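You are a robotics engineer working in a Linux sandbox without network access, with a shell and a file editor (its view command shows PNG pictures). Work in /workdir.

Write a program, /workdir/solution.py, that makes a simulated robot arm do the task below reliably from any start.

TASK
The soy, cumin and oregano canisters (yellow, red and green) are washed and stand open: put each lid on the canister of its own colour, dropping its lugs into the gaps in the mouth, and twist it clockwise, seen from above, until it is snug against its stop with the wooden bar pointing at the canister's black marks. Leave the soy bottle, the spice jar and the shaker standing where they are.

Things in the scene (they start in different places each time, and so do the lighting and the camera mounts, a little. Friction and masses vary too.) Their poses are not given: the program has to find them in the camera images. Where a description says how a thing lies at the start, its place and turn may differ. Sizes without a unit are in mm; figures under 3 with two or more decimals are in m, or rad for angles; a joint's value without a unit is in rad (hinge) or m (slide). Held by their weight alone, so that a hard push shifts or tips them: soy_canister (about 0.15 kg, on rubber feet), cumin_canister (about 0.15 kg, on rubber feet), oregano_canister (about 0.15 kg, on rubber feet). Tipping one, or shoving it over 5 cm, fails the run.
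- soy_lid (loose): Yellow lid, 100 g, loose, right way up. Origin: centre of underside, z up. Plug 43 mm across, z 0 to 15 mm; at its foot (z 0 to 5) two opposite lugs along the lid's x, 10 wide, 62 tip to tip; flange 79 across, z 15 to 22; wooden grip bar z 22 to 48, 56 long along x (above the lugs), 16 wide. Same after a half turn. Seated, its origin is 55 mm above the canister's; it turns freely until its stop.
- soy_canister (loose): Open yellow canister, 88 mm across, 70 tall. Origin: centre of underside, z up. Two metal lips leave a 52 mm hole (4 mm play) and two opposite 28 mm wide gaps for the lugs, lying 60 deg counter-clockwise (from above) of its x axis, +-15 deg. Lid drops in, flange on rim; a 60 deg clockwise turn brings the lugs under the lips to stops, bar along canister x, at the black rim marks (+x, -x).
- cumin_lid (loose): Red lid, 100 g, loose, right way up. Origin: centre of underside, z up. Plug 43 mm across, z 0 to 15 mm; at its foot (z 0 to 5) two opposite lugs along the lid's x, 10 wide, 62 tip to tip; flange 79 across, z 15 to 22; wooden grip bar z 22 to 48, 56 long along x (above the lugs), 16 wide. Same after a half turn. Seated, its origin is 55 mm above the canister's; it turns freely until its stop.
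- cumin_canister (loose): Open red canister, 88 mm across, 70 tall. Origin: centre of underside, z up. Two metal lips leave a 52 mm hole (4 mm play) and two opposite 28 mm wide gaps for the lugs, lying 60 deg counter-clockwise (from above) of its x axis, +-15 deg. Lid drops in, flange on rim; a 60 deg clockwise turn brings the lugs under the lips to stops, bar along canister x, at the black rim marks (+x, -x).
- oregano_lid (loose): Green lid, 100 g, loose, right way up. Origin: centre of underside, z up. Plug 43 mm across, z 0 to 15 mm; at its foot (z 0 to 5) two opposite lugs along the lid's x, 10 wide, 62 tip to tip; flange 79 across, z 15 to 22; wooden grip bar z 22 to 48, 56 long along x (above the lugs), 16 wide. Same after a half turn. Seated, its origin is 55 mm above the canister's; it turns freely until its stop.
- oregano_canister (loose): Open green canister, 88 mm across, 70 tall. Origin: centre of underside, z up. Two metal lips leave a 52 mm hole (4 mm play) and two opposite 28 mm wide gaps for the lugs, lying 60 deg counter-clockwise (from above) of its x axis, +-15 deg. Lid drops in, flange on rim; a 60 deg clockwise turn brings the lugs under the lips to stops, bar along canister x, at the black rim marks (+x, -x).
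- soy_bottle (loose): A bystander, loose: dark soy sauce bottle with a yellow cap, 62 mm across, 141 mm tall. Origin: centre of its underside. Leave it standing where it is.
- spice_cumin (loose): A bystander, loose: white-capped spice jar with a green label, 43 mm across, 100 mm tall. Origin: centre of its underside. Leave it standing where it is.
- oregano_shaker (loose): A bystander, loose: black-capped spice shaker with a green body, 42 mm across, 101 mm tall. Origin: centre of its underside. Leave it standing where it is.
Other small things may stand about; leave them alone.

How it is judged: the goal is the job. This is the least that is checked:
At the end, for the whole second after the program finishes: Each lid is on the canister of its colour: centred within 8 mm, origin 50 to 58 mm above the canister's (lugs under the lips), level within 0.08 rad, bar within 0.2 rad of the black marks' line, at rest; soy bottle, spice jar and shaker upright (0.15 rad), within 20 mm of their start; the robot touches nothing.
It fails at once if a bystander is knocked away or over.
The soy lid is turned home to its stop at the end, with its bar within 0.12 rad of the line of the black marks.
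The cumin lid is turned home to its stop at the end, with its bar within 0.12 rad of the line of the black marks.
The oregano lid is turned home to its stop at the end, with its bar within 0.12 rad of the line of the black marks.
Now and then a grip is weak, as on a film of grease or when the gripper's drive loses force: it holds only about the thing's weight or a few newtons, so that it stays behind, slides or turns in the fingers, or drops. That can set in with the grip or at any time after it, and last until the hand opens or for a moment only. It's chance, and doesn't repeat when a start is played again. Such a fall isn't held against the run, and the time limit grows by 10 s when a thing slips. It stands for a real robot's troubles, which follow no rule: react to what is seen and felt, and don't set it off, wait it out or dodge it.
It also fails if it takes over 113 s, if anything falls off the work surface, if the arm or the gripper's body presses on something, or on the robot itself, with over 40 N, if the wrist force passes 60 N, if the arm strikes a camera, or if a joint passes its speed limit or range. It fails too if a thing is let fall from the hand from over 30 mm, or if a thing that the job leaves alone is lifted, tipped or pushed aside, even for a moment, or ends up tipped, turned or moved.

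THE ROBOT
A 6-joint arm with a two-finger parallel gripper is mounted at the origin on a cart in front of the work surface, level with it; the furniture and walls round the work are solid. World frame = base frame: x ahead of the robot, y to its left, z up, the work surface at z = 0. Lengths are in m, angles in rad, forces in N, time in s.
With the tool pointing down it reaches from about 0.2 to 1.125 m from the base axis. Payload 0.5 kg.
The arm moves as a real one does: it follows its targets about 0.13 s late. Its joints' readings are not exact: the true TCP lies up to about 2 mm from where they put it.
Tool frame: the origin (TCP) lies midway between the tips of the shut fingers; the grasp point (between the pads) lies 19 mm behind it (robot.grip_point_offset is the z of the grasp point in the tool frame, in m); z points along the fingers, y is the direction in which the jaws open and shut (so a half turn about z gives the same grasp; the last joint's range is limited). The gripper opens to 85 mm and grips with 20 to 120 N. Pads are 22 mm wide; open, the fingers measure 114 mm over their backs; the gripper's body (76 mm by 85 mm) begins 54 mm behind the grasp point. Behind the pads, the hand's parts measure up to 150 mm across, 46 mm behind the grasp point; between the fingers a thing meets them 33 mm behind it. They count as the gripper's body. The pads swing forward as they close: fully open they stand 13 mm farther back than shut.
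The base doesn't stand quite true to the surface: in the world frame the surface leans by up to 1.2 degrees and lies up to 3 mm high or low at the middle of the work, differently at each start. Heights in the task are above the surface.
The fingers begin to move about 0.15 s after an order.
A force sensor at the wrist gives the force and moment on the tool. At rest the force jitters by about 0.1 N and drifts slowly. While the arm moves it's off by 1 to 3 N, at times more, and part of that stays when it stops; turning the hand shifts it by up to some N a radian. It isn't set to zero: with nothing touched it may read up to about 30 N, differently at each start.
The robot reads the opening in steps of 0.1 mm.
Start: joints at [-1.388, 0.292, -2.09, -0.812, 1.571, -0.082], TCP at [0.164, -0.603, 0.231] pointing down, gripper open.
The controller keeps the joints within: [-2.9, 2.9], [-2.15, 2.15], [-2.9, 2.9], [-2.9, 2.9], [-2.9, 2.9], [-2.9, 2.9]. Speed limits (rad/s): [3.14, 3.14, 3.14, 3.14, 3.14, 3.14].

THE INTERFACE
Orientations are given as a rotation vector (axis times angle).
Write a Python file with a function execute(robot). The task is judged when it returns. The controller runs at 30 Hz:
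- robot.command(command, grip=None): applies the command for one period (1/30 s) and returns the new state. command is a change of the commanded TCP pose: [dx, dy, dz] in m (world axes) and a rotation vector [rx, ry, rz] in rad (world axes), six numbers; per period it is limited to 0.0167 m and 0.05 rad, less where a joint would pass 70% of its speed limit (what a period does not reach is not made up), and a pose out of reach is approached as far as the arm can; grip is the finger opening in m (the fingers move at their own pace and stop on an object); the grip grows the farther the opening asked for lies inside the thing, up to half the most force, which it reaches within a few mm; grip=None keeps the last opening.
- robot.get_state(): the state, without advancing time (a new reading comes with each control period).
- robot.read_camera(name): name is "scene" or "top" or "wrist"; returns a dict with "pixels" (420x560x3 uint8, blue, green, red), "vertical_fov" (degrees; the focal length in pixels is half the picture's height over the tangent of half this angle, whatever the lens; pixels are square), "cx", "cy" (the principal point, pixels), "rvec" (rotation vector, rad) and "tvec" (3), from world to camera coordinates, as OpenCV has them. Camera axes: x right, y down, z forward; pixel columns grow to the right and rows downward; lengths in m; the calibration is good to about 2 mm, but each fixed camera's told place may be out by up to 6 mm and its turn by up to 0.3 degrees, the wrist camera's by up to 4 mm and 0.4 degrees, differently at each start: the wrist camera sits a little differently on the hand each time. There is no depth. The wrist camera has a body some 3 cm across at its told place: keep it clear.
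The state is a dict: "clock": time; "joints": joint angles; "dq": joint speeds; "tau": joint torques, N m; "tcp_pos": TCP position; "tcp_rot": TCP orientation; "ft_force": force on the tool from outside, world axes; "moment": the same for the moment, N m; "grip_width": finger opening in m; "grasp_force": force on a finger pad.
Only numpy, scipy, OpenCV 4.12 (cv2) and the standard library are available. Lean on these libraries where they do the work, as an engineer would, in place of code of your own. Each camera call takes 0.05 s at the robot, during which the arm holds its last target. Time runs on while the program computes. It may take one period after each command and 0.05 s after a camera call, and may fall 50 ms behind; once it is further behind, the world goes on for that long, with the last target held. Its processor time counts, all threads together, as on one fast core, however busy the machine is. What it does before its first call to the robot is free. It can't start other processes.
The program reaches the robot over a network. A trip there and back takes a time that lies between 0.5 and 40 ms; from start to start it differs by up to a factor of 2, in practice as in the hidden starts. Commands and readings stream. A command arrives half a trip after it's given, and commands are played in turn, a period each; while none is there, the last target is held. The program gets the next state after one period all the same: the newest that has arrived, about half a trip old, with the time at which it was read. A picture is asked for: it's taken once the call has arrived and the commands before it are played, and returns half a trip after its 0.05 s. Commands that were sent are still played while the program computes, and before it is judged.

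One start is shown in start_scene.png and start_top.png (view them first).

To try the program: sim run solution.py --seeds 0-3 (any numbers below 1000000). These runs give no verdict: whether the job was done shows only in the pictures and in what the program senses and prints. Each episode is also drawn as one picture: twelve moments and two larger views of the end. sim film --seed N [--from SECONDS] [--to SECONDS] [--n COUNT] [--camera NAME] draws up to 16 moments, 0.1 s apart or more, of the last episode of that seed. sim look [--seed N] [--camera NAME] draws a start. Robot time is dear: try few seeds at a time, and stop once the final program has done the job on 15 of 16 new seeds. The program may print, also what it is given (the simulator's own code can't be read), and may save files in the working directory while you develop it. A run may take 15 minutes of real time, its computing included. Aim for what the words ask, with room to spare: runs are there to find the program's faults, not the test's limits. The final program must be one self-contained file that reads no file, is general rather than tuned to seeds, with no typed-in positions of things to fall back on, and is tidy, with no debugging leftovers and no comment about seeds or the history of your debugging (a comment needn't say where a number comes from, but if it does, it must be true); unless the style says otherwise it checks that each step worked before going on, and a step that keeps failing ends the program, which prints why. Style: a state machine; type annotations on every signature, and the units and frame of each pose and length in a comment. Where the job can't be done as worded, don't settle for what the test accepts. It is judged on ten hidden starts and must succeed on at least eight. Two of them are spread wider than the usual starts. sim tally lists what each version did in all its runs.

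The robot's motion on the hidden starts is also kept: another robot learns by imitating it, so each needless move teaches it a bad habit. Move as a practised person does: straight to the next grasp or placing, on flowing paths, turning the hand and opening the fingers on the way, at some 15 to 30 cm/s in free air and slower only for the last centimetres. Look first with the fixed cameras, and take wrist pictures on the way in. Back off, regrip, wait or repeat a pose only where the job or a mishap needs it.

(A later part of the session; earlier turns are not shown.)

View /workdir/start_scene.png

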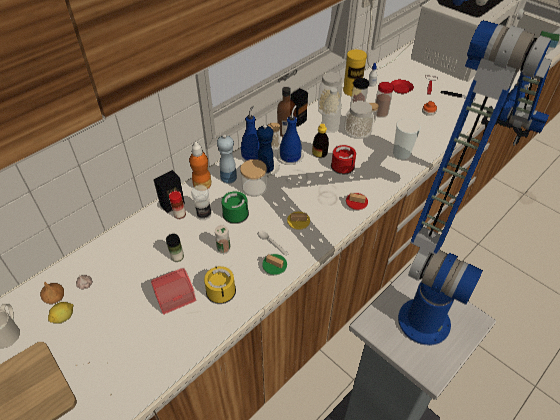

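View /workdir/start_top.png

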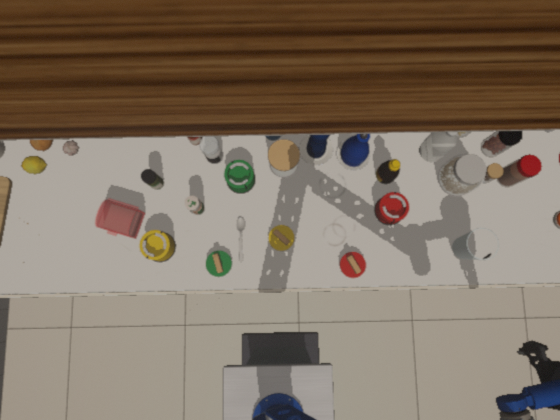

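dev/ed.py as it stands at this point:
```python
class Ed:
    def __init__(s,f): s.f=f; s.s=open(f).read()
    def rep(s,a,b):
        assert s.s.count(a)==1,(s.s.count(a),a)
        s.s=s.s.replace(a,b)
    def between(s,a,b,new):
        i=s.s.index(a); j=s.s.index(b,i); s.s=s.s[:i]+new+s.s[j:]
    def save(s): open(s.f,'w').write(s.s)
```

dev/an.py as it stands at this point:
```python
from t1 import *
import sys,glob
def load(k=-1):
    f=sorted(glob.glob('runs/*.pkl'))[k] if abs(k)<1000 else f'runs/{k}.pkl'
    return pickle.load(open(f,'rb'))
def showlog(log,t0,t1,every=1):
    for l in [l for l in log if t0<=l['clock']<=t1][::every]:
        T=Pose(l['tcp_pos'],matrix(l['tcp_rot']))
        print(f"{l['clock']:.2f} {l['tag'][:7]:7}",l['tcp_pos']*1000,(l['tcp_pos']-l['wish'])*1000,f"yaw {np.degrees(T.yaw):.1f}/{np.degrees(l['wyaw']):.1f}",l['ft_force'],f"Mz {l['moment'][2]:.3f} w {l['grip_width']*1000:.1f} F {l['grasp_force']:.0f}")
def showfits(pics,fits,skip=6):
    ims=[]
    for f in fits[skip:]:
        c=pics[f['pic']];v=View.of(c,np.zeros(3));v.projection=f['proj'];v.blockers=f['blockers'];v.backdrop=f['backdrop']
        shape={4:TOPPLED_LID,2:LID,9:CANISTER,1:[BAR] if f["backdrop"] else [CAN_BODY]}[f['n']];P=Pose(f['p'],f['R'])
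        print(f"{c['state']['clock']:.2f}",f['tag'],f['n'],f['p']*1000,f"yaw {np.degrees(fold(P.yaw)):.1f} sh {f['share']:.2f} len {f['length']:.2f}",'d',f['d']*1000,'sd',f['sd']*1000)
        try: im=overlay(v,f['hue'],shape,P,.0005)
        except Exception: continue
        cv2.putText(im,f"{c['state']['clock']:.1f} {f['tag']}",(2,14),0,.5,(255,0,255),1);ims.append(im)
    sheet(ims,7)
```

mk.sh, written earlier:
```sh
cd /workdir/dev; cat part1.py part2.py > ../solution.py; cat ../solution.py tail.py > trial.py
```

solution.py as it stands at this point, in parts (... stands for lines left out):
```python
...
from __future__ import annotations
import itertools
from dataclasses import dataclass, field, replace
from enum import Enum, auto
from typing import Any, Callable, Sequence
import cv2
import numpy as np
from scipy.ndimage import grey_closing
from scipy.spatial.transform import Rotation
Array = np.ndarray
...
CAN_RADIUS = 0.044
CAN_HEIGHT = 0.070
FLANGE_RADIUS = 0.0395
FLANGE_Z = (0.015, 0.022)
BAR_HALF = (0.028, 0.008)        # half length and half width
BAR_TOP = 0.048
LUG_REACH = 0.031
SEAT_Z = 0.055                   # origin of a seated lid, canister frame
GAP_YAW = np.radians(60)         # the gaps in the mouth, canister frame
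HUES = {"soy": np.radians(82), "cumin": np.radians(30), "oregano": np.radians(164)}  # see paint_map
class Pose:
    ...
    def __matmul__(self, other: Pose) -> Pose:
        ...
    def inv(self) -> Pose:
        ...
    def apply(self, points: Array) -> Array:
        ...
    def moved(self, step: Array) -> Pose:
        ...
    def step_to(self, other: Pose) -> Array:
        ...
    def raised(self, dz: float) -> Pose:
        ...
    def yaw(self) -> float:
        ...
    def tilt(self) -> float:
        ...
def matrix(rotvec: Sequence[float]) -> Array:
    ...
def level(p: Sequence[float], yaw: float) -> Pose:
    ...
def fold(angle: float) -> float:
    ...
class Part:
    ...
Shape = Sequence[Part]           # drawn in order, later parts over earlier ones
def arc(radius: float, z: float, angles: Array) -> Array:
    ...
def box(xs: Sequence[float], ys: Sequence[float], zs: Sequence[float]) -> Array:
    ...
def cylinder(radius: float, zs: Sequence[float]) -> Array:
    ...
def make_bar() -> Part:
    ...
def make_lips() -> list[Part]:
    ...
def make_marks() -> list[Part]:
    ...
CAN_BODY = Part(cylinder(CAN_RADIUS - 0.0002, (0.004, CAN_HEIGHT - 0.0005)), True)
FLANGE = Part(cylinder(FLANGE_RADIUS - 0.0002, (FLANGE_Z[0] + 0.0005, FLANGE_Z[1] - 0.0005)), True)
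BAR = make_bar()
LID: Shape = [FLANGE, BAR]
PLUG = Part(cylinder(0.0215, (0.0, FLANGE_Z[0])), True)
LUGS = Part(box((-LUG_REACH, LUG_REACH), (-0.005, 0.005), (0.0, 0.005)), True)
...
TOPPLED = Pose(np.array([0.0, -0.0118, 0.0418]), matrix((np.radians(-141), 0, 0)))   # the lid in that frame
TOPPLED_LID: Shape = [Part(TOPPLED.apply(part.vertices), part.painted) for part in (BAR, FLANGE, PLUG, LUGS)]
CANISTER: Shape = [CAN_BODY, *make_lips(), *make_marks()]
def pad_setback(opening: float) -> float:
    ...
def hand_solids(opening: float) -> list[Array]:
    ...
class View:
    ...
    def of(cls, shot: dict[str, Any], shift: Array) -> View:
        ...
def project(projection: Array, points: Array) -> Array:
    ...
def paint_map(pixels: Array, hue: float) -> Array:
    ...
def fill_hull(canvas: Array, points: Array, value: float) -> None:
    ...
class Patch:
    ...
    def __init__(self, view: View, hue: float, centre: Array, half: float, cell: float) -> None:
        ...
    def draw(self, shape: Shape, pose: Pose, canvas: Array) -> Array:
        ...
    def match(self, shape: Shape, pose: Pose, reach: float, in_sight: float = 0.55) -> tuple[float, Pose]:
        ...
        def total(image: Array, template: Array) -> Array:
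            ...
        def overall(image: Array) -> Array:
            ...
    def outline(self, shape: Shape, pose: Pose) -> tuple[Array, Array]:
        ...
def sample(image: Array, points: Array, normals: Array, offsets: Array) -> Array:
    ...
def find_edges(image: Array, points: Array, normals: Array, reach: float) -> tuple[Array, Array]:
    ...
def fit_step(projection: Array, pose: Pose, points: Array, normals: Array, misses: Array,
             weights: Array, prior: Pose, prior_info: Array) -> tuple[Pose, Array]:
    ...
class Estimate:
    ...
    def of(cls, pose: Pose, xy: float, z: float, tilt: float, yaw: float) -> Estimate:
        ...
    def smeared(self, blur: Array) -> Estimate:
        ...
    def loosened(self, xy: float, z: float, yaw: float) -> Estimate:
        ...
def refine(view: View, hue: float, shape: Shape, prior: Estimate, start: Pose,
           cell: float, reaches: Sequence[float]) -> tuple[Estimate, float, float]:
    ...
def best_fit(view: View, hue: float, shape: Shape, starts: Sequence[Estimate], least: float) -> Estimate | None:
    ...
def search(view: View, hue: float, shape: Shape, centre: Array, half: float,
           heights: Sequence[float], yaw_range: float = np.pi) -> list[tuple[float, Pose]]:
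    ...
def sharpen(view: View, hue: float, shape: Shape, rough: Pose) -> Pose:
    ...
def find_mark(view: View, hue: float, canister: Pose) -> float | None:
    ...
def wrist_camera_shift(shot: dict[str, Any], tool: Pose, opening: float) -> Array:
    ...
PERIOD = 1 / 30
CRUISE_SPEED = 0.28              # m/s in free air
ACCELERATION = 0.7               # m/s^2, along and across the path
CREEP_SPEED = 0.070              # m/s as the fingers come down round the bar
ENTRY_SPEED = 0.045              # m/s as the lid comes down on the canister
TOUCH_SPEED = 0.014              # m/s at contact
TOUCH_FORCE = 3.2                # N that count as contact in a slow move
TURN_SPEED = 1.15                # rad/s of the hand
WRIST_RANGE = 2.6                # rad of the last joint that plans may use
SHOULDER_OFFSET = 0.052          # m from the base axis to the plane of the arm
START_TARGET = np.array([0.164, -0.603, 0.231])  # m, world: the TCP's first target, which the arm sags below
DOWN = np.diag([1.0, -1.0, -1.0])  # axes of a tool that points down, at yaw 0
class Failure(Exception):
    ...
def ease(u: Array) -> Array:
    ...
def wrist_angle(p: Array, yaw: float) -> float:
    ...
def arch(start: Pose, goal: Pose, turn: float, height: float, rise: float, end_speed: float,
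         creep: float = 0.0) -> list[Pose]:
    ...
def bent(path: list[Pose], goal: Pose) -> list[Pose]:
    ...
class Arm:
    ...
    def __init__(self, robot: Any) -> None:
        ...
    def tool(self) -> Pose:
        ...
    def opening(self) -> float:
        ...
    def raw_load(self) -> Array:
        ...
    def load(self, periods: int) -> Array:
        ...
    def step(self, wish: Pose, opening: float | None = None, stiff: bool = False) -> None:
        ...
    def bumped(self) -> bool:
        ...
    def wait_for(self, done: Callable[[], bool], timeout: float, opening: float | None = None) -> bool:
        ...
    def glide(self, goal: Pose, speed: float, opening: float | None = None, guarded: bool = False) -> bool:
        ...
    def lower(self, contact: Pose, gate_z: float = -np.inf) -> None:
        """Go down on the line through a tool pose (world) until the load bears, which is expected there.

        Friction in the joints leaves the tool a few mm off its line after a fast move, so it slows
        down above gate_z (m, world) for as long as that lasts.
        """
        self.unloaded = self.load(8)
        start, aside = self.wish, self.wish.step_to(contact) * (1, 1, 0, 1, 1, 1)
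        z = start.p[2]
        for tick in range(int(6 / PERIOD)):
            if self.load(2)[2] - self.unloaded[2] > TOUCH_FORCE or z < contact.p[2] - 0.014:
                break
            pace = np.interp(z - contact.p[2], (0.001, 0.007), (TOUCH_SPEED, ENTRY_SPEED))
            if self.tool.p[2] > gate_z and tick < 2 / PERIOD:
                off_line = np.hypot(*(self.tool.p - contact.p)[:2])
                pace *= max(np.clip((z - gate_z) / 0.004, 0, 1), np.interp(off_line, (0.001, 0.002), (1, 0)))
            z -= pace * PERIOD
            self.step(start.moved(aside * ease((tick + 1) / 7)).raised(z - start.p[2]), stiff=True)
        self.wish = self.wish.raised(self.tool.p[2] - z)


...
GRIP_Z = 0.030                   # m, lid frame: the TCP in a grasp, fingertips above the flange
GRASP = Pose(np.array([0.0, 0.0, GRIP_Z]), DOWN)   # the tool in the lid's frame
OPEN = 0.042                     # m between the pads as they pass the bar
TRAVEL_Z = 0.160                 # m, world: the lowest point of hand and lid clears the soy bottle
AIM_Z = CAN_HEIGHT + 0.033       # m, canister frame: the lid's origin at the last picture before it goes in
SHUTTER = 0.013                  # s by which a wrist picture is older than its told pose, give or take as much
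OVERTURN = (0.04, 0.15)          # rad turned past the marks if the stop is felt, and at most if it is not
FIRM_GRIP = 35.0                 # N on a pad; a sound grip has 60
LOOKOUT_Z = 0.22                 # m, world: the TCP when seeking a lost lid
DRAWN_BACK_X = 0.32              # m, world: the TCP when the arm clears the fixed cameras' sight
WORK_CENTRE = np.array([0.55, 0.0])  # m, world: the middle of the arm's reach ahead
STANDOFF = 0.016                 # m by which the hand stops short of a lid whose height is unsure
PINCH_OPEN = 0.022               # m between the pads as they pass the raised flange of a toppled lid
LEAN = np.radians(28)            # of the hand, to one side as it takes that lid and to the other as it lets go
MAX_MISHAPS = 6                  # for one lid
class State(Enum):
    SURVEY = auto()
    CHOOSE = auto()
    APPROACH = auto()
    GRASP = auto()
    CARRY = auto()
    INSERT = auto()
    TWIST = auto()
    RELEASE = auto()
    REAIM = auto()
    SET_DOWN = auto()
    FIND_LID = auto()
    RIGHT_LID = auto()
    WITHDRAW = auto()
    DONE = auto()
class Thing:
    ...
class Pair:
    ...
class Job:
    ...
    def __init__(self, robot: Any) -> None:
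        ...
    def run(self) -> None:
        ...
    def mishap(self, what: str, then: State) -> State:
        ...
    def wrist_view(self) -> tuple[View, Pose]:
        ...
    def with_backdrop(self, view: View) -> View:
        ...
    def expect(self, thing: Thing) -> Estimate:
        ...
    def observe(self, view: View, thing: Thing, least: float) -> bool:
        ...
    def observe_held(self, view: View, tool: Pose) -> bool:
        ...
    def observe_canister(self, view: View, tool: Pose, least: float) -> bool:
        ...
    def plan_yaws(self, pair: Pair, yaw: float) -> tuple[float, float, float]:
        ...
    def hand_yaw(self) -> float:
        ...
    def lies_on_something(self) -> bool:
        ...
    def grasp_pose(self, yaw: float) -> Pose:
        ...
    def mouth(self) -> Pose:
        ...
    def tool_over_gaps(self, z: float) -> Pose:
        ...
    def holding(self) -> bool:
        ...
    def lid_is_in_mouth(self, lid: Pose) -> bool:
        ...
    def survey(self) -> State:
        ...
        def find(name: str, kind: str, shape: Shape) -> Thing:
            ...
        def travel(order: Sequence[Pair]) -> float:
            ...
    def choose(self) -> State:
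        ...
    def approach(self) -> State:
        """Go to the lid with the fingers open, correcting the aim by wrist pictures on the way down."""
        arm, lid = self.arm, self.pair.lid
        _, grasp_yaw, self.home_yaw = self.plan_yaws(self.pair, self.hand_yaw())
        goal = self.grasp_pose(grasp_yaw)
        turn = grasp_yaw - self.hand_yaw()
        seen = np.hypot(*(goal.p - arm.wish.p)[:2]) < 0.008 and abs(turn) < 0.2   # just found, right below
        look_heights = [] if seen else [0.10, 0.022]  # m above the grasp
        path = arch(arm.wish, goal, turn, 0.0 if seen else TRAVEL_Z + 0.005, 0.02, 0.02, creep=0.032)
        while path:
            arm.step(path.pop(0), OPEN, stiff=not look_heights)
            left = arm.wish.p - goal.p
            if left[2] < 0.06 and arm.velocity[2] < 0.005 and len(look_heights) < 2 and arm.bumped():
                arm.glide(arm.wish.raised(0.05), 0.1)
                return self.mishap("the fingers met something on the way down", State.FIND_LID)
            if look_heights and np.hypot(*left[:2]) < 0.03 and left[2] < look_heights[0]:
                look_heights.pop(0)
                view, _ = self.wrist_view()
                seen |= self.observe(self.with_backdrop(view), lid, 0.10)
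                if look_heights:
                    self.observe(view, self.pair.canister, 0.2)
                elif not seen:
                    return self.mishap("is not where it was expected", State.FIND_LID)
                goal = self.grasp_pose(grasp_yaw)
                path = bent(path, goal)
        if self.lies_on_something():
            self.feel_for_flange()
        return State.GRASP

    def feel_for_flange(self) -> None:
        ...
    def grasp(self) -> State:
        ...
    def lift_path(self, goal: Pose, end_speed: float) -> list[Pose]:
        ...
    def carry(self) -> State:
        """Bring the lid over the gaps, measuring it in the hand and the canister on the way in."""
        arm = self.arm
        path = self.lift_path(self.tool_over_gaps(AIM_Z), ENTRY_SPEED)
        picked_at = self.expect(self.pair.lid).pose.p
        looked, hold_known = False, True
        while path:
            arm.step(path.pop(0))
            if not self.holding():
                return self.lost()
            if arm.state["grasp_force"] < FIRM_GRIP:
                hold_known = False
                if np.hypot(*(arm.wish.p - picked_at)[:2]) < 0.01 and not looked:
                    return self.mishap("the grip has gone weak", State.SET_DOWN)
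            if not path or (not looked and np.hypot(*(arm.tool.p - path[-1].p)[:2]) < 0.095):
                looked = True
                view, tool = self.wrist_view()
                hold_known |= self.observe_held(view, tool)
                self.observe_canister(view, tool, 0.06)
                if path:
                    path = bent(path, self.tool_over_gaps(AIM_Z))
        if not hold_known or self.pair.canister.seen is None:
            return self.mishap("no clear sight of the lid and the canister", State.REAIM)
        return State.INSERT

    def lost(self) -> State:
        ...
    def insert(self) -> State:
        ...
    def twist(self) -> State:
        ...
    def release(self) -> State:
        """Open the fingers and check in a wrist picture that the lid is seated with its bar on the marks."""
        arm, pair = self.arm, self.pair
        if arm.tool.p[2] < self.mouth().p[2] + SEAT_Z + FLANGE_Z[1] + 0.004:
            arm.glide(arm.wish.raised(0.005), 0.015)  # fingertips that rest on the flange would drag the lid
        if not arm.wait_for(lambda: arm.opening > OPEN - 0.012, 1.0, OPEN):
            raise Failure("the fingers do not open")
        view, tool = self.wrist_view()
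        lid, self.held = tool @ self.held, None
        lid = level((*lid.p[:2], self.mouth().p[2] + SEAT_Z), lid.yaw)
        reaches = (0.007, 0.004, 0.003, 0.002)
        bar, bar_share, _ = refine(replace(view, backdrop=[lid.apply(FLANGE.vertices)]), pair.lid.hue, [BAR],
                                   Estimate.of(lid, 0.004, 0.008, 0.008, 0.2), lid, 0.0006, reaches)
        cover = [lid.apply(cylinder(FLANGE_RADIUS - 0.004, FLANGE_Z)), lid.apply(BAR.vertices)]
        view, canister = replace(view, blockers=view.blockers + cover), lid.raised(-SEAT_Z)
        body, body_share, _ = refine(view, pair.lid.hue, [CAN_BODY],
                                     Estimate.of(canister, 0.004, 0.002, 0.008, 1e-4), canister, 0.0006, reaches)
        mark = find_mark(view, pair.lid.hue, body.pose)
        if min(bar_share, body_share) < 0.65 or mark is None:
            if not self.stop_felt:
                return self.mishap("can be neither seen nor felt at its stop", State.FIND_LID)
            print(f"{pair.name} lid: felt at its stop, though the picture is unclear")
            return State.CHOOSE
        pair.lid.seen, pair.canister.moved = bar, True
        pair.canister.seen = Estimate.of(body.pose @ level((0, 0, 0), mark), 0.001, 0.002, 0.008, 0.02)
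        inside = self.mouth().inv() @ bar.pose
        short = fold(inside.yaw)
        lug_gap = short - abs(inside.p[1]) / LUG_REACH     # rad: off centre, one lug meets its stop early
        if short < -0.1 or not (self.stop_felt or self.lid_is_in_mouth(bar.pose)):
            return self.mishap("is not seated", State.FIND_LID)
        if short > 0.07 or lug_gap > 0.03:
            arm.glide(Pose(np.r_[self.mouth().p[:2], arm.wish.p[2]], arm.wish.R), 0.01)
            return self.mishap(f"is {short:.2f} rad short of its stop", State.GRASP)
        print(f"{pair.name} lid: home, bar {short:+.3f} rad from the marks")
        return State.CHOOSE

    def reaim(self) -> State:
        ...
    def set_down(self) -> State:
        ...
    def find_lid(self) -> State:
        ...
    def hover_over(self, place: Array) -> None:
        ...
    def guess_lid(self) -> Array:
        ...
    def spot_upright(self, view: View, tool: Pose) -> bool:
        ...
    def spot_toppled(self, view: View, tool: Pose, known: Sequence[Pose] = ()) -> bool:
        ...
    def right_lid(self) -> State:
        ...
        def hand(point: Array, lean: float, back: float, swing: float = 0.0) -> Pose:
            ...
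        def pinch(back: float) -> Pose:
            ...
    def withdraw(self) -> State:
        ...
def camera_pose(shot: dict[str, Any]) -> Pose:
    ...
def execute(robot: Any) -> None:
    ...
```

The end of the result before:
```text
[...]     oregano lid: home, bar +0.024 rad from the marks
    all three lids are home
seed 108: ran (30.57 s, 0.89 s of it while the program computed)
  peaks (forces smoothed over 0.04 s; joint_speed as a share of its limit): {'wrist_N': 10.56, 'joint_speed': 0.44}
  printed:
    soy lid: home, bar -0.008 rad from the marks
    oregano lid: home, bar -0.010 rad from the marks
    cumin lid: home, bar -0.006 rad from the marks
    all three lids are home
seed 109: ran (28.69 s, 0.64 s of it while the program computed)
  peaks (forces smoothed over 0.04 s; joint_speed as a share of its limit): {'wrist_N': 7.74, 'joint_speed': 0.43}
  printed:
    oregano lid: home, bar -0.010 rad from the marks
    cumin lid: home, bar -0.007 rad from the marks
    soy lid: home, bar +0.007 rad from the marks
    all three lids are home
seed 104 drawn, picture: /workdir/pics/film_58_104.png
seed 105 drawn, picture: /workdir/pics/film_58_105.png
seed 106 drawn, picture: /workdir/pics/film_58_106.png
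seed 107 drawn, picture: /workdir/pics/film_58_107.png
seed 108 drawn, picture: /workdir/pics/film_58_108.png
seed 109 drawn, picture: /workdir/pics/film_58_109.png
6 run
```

```bash
cd /workdir; sim film --seed 104 --from 4.5 --to 19.5 --n 16 --camera wrist
```

```text
picture: /workdir/pics/part_4_104.png
```

View /workdir/pics/part_4_104.png

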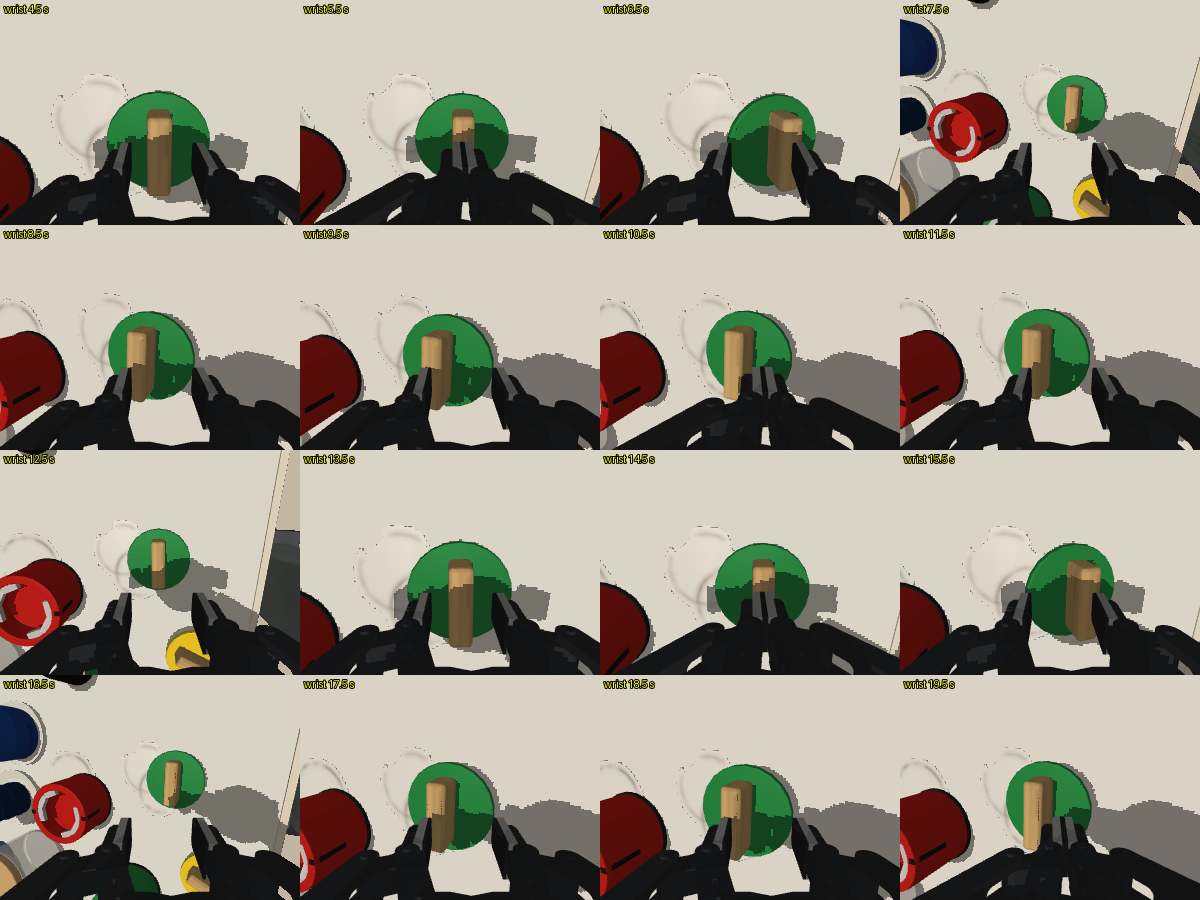

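```bash
cd /workdir; sim film --seed 104 --from 5.0 --to 7.2 --n 16 --camera wrist
```

View /workdir/pics/part_5_104.png

```text
picture: /workdir/pics/part_5_104.png
```

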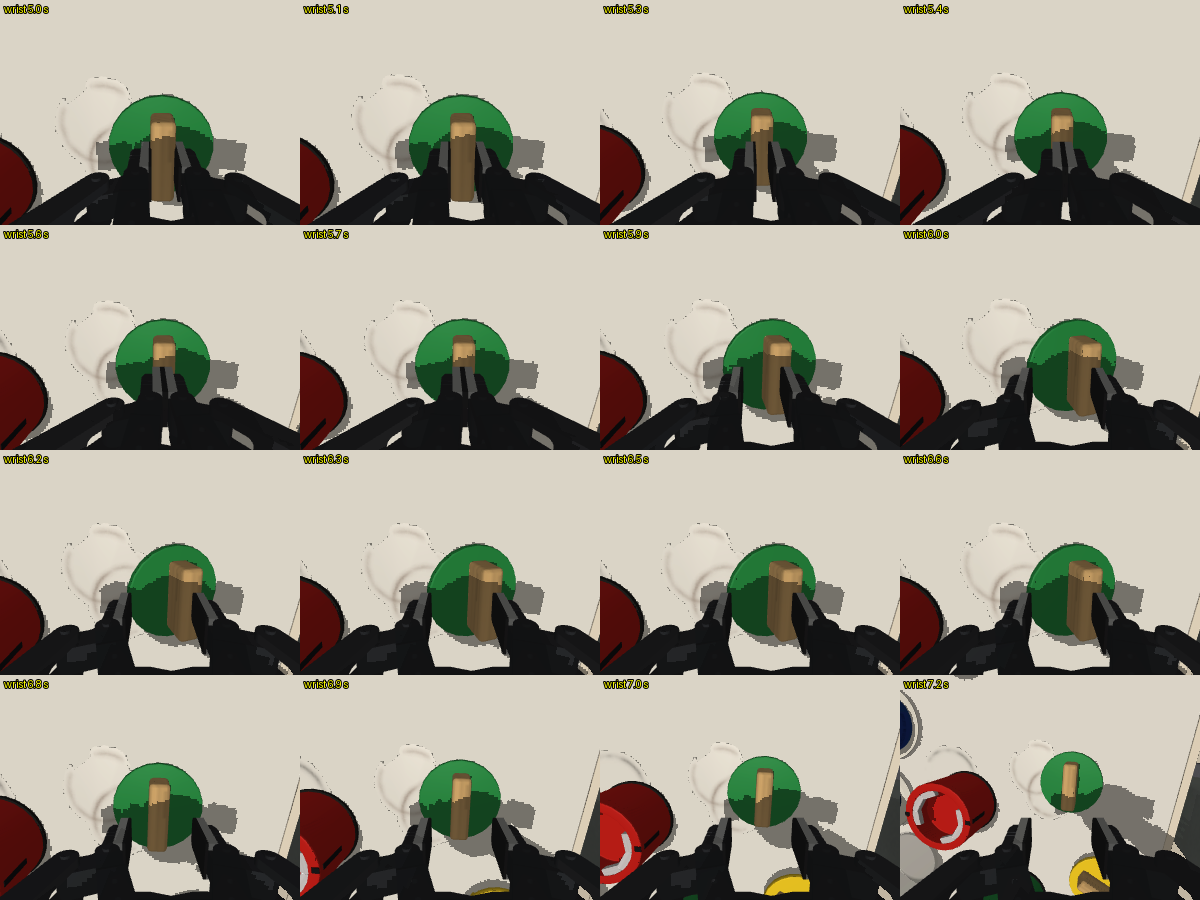

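```bash
cd /workdir/dev; cat > e12.py <<'EOF'
from ed import Ed
e=Ed('part2.py')
e.rep("""        down above gate_z (m, world) for as long as that lasts.
""","""        down above gate_z (m, world) for as long as that lasts.  If the load slips out, it backs off.
""")
e.rep("""        z = start.p[2]
        for tick in range(int(6 / PERIOD)):
""","""        z, gripped = start.p[2], self.opening
        for tick in range(int(6 / PERIOD)):
            if self.opening < 0.7 * gripped:
                self.glide(self.tool.raised(0.005), 0.03)   # fingertips left on the lid would tip it as they open
                return
""")
e.rep("""                view, _ = self.wrist_view()
                seen |= self.observe(self.with_backdrop(view), lid, 0.10)
""","""                view, tool = self.wrist_view()
                if look_heights and self.lies_on_something():
                    self.spot_upright(view, tool)     # it may have rocked since it was found
                seen |= self.observe(self.with_backdrop(view), lid, 0.10)
""")
e.save()
EOF
python3 e12.py; sh mk.sh; cd ..; awk 'length>120{print FILENAME":"FNR}' solution.py; sim run solution.py --seeds 110-115 | grep -v drawn
```

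```text
seed 110: ran (31.34 s, 0.88 s of it while the program computed)
  peaks (forces smoothed over 0.04 s; joint_speed as a share of its limit): {'wrist_N': 12.52, 'joint_speed': 0.46}
  printed:
    oregano lid: home, bar -0.008 rad from the marks
    soy lid: home, bar -0.008 rad from the marks
    cumin lid: the grip has gone weak
    cumin lid: home, bar -0.011 rad from the marks
    all three lids are home
seed 111: ran (31.04 s, 0.73 s of it while the program computed)
  peaks (forces smoothed over 0.04 s; joint_speed as a share of its limit): {'wrist_N': 8.46, 'joint_speed': 0.43}
  printed:
    cumin lid: home, bar -0.013 rad from the marks
    soy lid: home, bar -0.015 rad from the marks
    oregano lid: home, bar -0.011 rad from the marks
    all three lids are home
seed 112: ran (43.5 s, 0.97 s of it while the program computed)
  peaks (forces smoothed over 0.04 s; joint_speed as a share of its limit): {'wrist_N': 9.74, 'joint_speed': 0.43}
  printed:
    soy lid: stopped short of its seat
    soy lid: stopped short of its seat
    soy lid: the grip has gone weak
    soy lid: home, bar -0.014 rad from the marks
    cumin lid: home, bar -0.013 rad from the marks
    oregano lid: home, bar -0.011 rad from the marks
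    all three lids are home
seed 113: ran (32.55 s, 0.76 s of it while the program computed)
  peaks (forces smoothed over 0.04 s; joint_speed as a share of its limit): {'wrist_N': 11.83, 'joint_speed': 0.43}
  printed:
    soy lid: home, bar -0.015 rad from the marks
    oregano lid: home, bar -0.011 rad from the marks
    cumin lid: the grip has gone weak
    cumin lid: home, bar -0.014 rad from the marks
    all three lids are home
seed 114: ran (29.98 s, 0.7 s of it while the program computed)
  peaks (forces smoothed over 0.04 s; joint_speed as a share of its limit): {'wrist_N': 7.76, 'joint_speed': 0.48}
  printed:
    soy lid: home, bar -0.015 rad from the marks
    cumin lid: home, bar -0.009 rad from the marks
    oregano lid: home, bar -0.014 rad from the marks
    all three lids are home
seed 115: ran (30.44 s, 1.02 s of it while the program computed)
  peaks (forces smoothed over 0.04 s; joint_speed as a share of its limit): {'wrist_N': 11.76, 'joint_speed': 0.43}
  printed:
    soy lid: home, bar -0.011 rad from the marks
    cumin lid: home, bar -0.002 rad from the marks
    oregano lid: home, bar -0.014 rad from the marks
    all three lids are home
6 run
```

```bash
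cd /workdir; sim film --seed 112 --from 4.0 --to 22 --n 16 --camera wrist
```

View /workdir/pics/part_6_112.png

```text
picture: /workdir/pics/part_6_112.png
```

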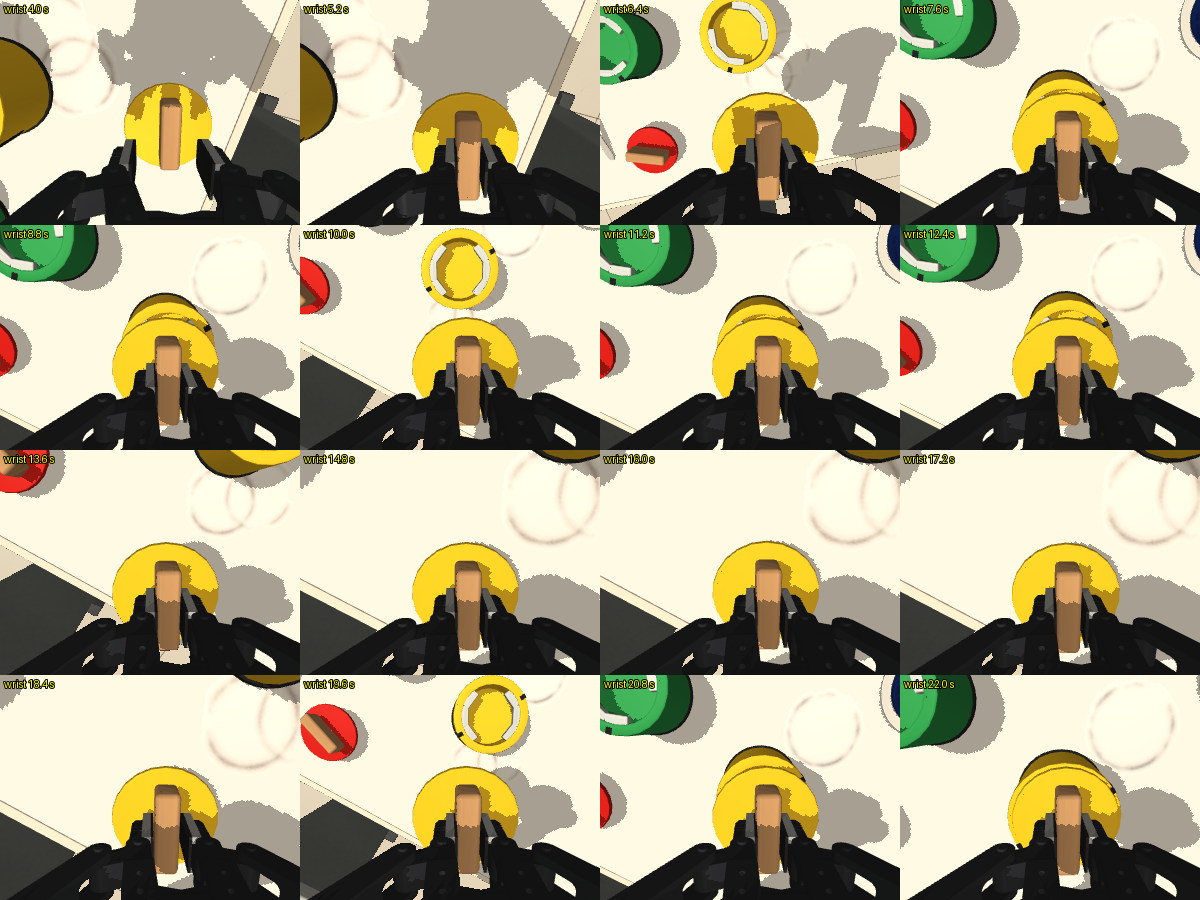

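```bash
cd /workdir; sim run dev/trial.py --seeds 112 | grep -v drawn; cd dev; python3 -c "
from an import *
np.set_printoptions(precision=1,suppress=True,linewidth=200)
log,pics,fits=load()
showfits(pics,[f for f in fits if pics[f['pic']]['state']['clock']<24 and (f['share']>.7)])
t=[l['clock'] for l in log if l['tag']=='insert'][0]
showlog(log,t-.3,t+1.6,2)
"
```

View /workdir/dev/o.png

```text
seed 112: ran (41.2 s, 0.93 s of it while the program computed)
  peaks (forces smoothed over 0.04 s; joint_speed as a share of its limit): {'wrist_N': 12.47, 'joint_speed': 0.43}
  printed:
    soy lid: stopped short of its seat
      [7.54] insert -> REAIM  seat err [ 2.42  1.39 17.83]
    soy lid: stopped short of its seat
      [11.10] insert -> SET_DOWN  seat err [ 1.83  0.62 15.43]
      [18.17] insert -> TWIST  seat err [0.62 0.05 2.55]
    soy lid: home, bar -0.012 rad from the marks
      [27.55] insert -> TWIST  seat err [-1.    0.22  1.46]
    cumin lid: home, bar -0.016 rad from the marks
      [36.36] insert -> TWIST  seat err [-0.49 -0.31  1.9 ]
    oregano lid: home, bar -0.010 rad from the marks
    all three lids are home
    saved /workdir/dev/runs/922322312.pkl
1 run
3.46 approach 2 [ 439.3 -161.5   -9.6] yaw -74.5 sh 1.00 len 0.37 d [ 0.3 -6.1 -6.7 -0.8 -3.2  3.6] sd [0.2 0.3 0.8 7.3 5.8 9.7]
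3.46 approach 9 [ 596.  -150.9   -6.2] yaw -26.9 sh 0.91 len 0.43 d [  1.2  -1.    2.4 -11.5   1.1 -31.2] sd [ 0.3  0.3  0.6  4.6  4.6 10.3]
4.08 approach 2 [ 438.8 -161.5   -6.8] yaw -74.4 sh 0.99 len 0.29 d [-0.4  0.2  1.1 -1.4 -0.4  1.4] sd [0.2 0.3 0.7 7.1 4.9 8.4]
6.48 carry 2 [ 504.1 -155.5  160.9] yaw -13.0 sh 1.00 len 0.17 d [ 0.2 -0.   1.7 -0.3 -0.2  8.1] sd [ 0.3  0.2  1.1  3.9  4.  15.6]
6.48 carry 9 [ 595.8 -150.7   -4.8] yaw -26.8 sh 0.95 len 0.44 d [-1.3  0.3 -1.7 -0.5  0.2  1.6] sd [ 0.3  0.3  0.7  4.6  4.6 10.8]
7.54 carry 2 [ 591.3 -150.   106.3] yaw 33.2 sh 0.98 len 0.10 d [-0.3 -0.3  0.5 -0.1 -0.3  2.7] sd [ 0.4  0.4  1.2  4.   4.  16.3]
7.54 carry 9 [ 595.3 -152.1   -6.2] yaw -26.9 sh 0.92 len 0.10 d [ 0.5 -1.3 -0.3  0.5 -1.7 -0.4] sd [ 0.3  0.3  1.7  4.3  4.3 16.6]
9.84 reaim 2 [ 533.1 -190.7  156.9] yaw 33.2 sh 1.00 len 0.16 d [ 0.4  0.2 -0.3  0.  -0.3  1.3] sd [ 0.3  0.3  1.2  4.   4.  16. ]
9.84 reaim 9 [ 594.5 -152.5   -3.2] yaw -27.6 sh 0.98 len 0.57 d [ -0.2  -0.3   2.3   0.1  -0.1 -12.7] sd [0.3 0.3 0.5 4.2 4.3 6.3]
9.93 carry 2 [ 532.1 -191.4  156.4] yaw 33.2 sh 0.98 len 0.16 d [ 0.   0.   0.1  0.1 -0.3  0.7] sd [ 0.3  0.3  1.2  4.   4.  16. ]
9.93 carry 9 [ 594.7 -152.4   -2.9] yaw -27.6 sh 0.99 len 0.56 d [-0.   0.   0.2  0.1 -0.   0.3] sd [0.3 0.3 0.4 4.2 4.3 5.6]
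11.10 carry 2 [ 596.6 -153.   108.9] yaw 32.6 sh 1.00 len 0.10 d [-0.3 -0.3  0.2  0.  -0.3  2. ] sd [ 0.4  0.4  1.2  4.   4.  16.2]
11.10 carry 9 [ 595.3 -152.    -4. ] yaw -27.6 sh 1.00 len 0.10 d [ 0.5  0.2 -0.1  0.9 -0.7  0. ] sd [ 0.3  0.3  1.5  3.9  4.1 12.5]
15.56 find_lid 2 [ 438.7 -162.9   -4.7] yaw 32.3 sh 0.99 len 0.24 d [ -0.1  -1.4   0.8  -8.  -12.6  12. ] sd [ 0.4  0.3  0.8  9.1 12.8  9.8]
17.34 carry 2 [ 503.8 -161.6  163. ] yaw 32.5 sh 0.99 len 0.17 d [ 0.2 -0.2  0.7 -0.1 -0.4  9.4] sd [ 0.2  0.3  1.1  4.   4.  15.9]
17.34 carry 9 [ 598.7 -152.2   -2.8] yaw -27.0 sh 0.71 len 0.37 d [ 0.4 -0.2 -0.7  1.5  1.3 10.2] sd [0.3 0.3 0.8 3.7 3.7 9.8]
18.17 carry 2 [ 594.4 -152.3  107.1] yaw 33.3 sh 1.00 len 0.10 d [-0.4 -0.3  0.3 -0.1 -0.4  4.5] sd [ 0.4  0.4  1.2  4.   4.  16.2]
18.17 carry 9 [ 595.8 -152.    -5.1] yaw -27.0 sh 0.97 len 0.10 d [-0.2  0.4 -0.5  0.4 -1.1  0.4] sd [ 0.3  0.3  2.2  3.5  3.6 21. ]
21.40 release 1 [ 595.  -150.4   50.7] yaw -33.9 sh 1.00 len 0.13 d [-0.2  0.7 -0.1 -0.1 -0.3 -5.4] sd [0.7 0.5 2.6 7.8 7.9 9.3]
21.40 release 1 [ 596.3 -151.    -2.3] yaw -33.6 sh 0.99 len 0.20 d [  1.2   0.1   1.8  -6.5 -10.6   0. ] sd [0.3 0.3 0.5 5.5 5.6 0.1]
23.49 approach 2 [460.3  23.2 -12.4] yaw 71.4 sh 1.00 len 0.37 d [-0.5 -2.6 -6.4 -0.5 -6.3 18.9] sd [ 0.2  0.3  0.9  7.5  6.9 12.2]
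7.28 carry   [ 585.6 -149.2  153.6] [-8.9  0.2 13.4] yaw 31.3/32.7 [ 5.9 -0.6 -4.3] Mz 0.196 w 14.6 F 61
7.35 carry   [ 588.6 -149.   146.9] [-6.6  0.4 12. ] yaw 32.1/32.7 [ 5.7 -1.1 -4.1] Mz 0.202 w 14.6 F 61
7.42 carry   [ 590.9 -149.   140.8] [-4.6  0.3 10.3] yaw 32.5/32.7 [ 5.7 -0.2 -5. ] Mz 0.180 w 14.6 F 61
7.48 carry   [ 592.5 -149.2  135.5] [-3.1  0.2  8.4] yaw 32.6/32.7 [ 6.2 -1.3 -4.7] Mz 0.196 w 14.6 F 61
7.61 insert  [ 594.  -149.4  128.5] [-1.7  0.1  4.5] yaw 32.7/32.7 [ 5.  -1.4 -5.4] Mz 0.177 w 14.6 F 61
7.67 insert  [ 595.7 -149.7  126.3] [-0.4  0.3  5.3] yaw 32.7/32.6 [ 5.8 -1.3 -4.6] Mz 0.181 w 14.6 F 61
7.74 insert  [ 597.3 -150.2  124.2] [1.  0.2 6.1] yaw 32.7/32.5 [ 5.7 -1.2 -3.8] Mz 0.199 w 14.6 F 61
7.81 insert  [ 598.1 -150.5  122. ] [ 1.7 -0.   7. ] yaw 32.7/32.5 [ 5.2 -0.9 -4.5] Mz 0.184 w 14.6 F 61
7.88 insert  [ 599.1 -150.8  120.4] [ 2.8 -0.4  8.3] yaw 32.7/32.5 [ 5.9 -1.2 -4. ] Mz 0.199 w 14.6 F 61
7.94 insert  [ 598.2 -150.5  117.6] [ 1.8 -0.1  8.5] yaw 32.7/32.5 [ 4.9 -1.4 -5. ] Mz 0.185 w 14.6 F 61
8.01 insert  [ 596.5 -149.9  114. ] [0.1 0.6 7.9] yaw 32.7/32.5 [ 5.1 -0.7 -4.6] Mz 0.189 w 14.6 F 61
8.07 insert  [ 595.7 -149.5  110.3] [-0.7  0.9  7.2] yaw 32.7/32.5 [ 4.4 -0.8 -5. ] Mz 0.176 w 14.6 F 61
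8.14 insert  [ 595.9 -149.6  106.6] [-0.5  0.8  6.5] yaw 32.7/32.5 [ 4.9 -1.5 -4.7] Mz 0.187 w 14.6 F 61
8.21 insert  [ 596.1 -149.7  102.9] [-0.3  0.7  5.8] yaw 32.7/32.5 [ 5.1 -0.9 -4.9] Mz 0.169 w 14.6 F 61
8.28 insert  [ 596.6 -149.8   99.8] [0.2 0.6 5.8] yaw 32.7/32.5 [ 5.2 -0.9 -4.8] Mz 0.178 w 14.6 F 61
8.34 insert  [ 597.2 -150.1   97.2] [0.8 0.3 6.2] yaw 32.7/32.5 [ 5.7 -1.4 -4.9] Mz 0.196 w 14.6 F 61
8.41 insert  [ 598.9 -150.3   96.1] [2.5 0.1 7.2] yaw 32.7/32.5 [4.  1.8 5.7] Mz 0.279 w 14.6 F 62
8.47 reaim   [ 599.8 -150.3   95.6] [ 3.4  0.1 -2. ] yaw 32.7/32.5 [3.7 2.4 8.5] Mz 0.295 w 14.6 F 63
8.54 reaim   [ 599.5 -150.2   95.6] [ 3.2  0.2 -6.5] yaw 32.7/32.5 [3.7 1.5 8.7] Mz 0.288 w 14.6 F 63
8.61 reaim   [ 597.8 -149.9   96.1] [  1.4   0.5 -13.4] yaw 32.7/32.5 [ 5.5 -2.   1.1] Mz 0.189 w 14.6 F 62
8.68 reaim   [ 594.9 -149.2   97.7] [ -1.4   1.2 -22.2] yaw 32.7/32.5 [ 5.4 -1.  -6.3] Mz 0.177 w 14.6 F 61
8.74 reaim   [ 592.7 -148.5  103.4] [ -3.4   2.1 -30. ] yaw 32.7/32.5 [ 4.8 -1.2 -5.8] Mz 0.187 w 14.6 F 61
8.81 reaim   [ 591.5 -148.1  113.1] [ -3.4   3.2 -34.1] yaw 32.7/32.5 [ 6.1 -0.6 -4.8] Mz 0.180 w 14.6 F 61
8.88 reaim   [ 591.3 -148.6  125.9] [ -1.4   4.1 -34.1] yaw 32.6/32.5 [ 6.8 -0.9 -5.1] Mz 0.188 w 14.6 F 61
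8.94 reaim   [ 590.6 -149.7  139.4] [  1.5   5.3 -31.9] yaw 32.5/32.5 [ 6.5 -0.5 -3.9] Mz 0.205 w 14.6 F 61
9.01 reaim   [ 588.7 -151.4  152.3] [  4.7   6.9 -28. ] yaw 32.5/32.5 [ 4.9 -0.8 -4.3] Mz 0.181 w 14.6 F 61
9.07 reaim   [ 585.4 -153.8  163.6] [  7.5   8.3 -22.6] yaw 32.5/32.5 [ 4.4 -1.6 -5.3] Mz 0.181 w 14.6 F 61
9.14 reaim   [ 582.2 -157.6  173.5] [ 11.5   9.2 -15.8] yaw 32.6/32.5 [ 4.6 -0.5 -5.5] Mz 0.194 w 14.6 F 61
```

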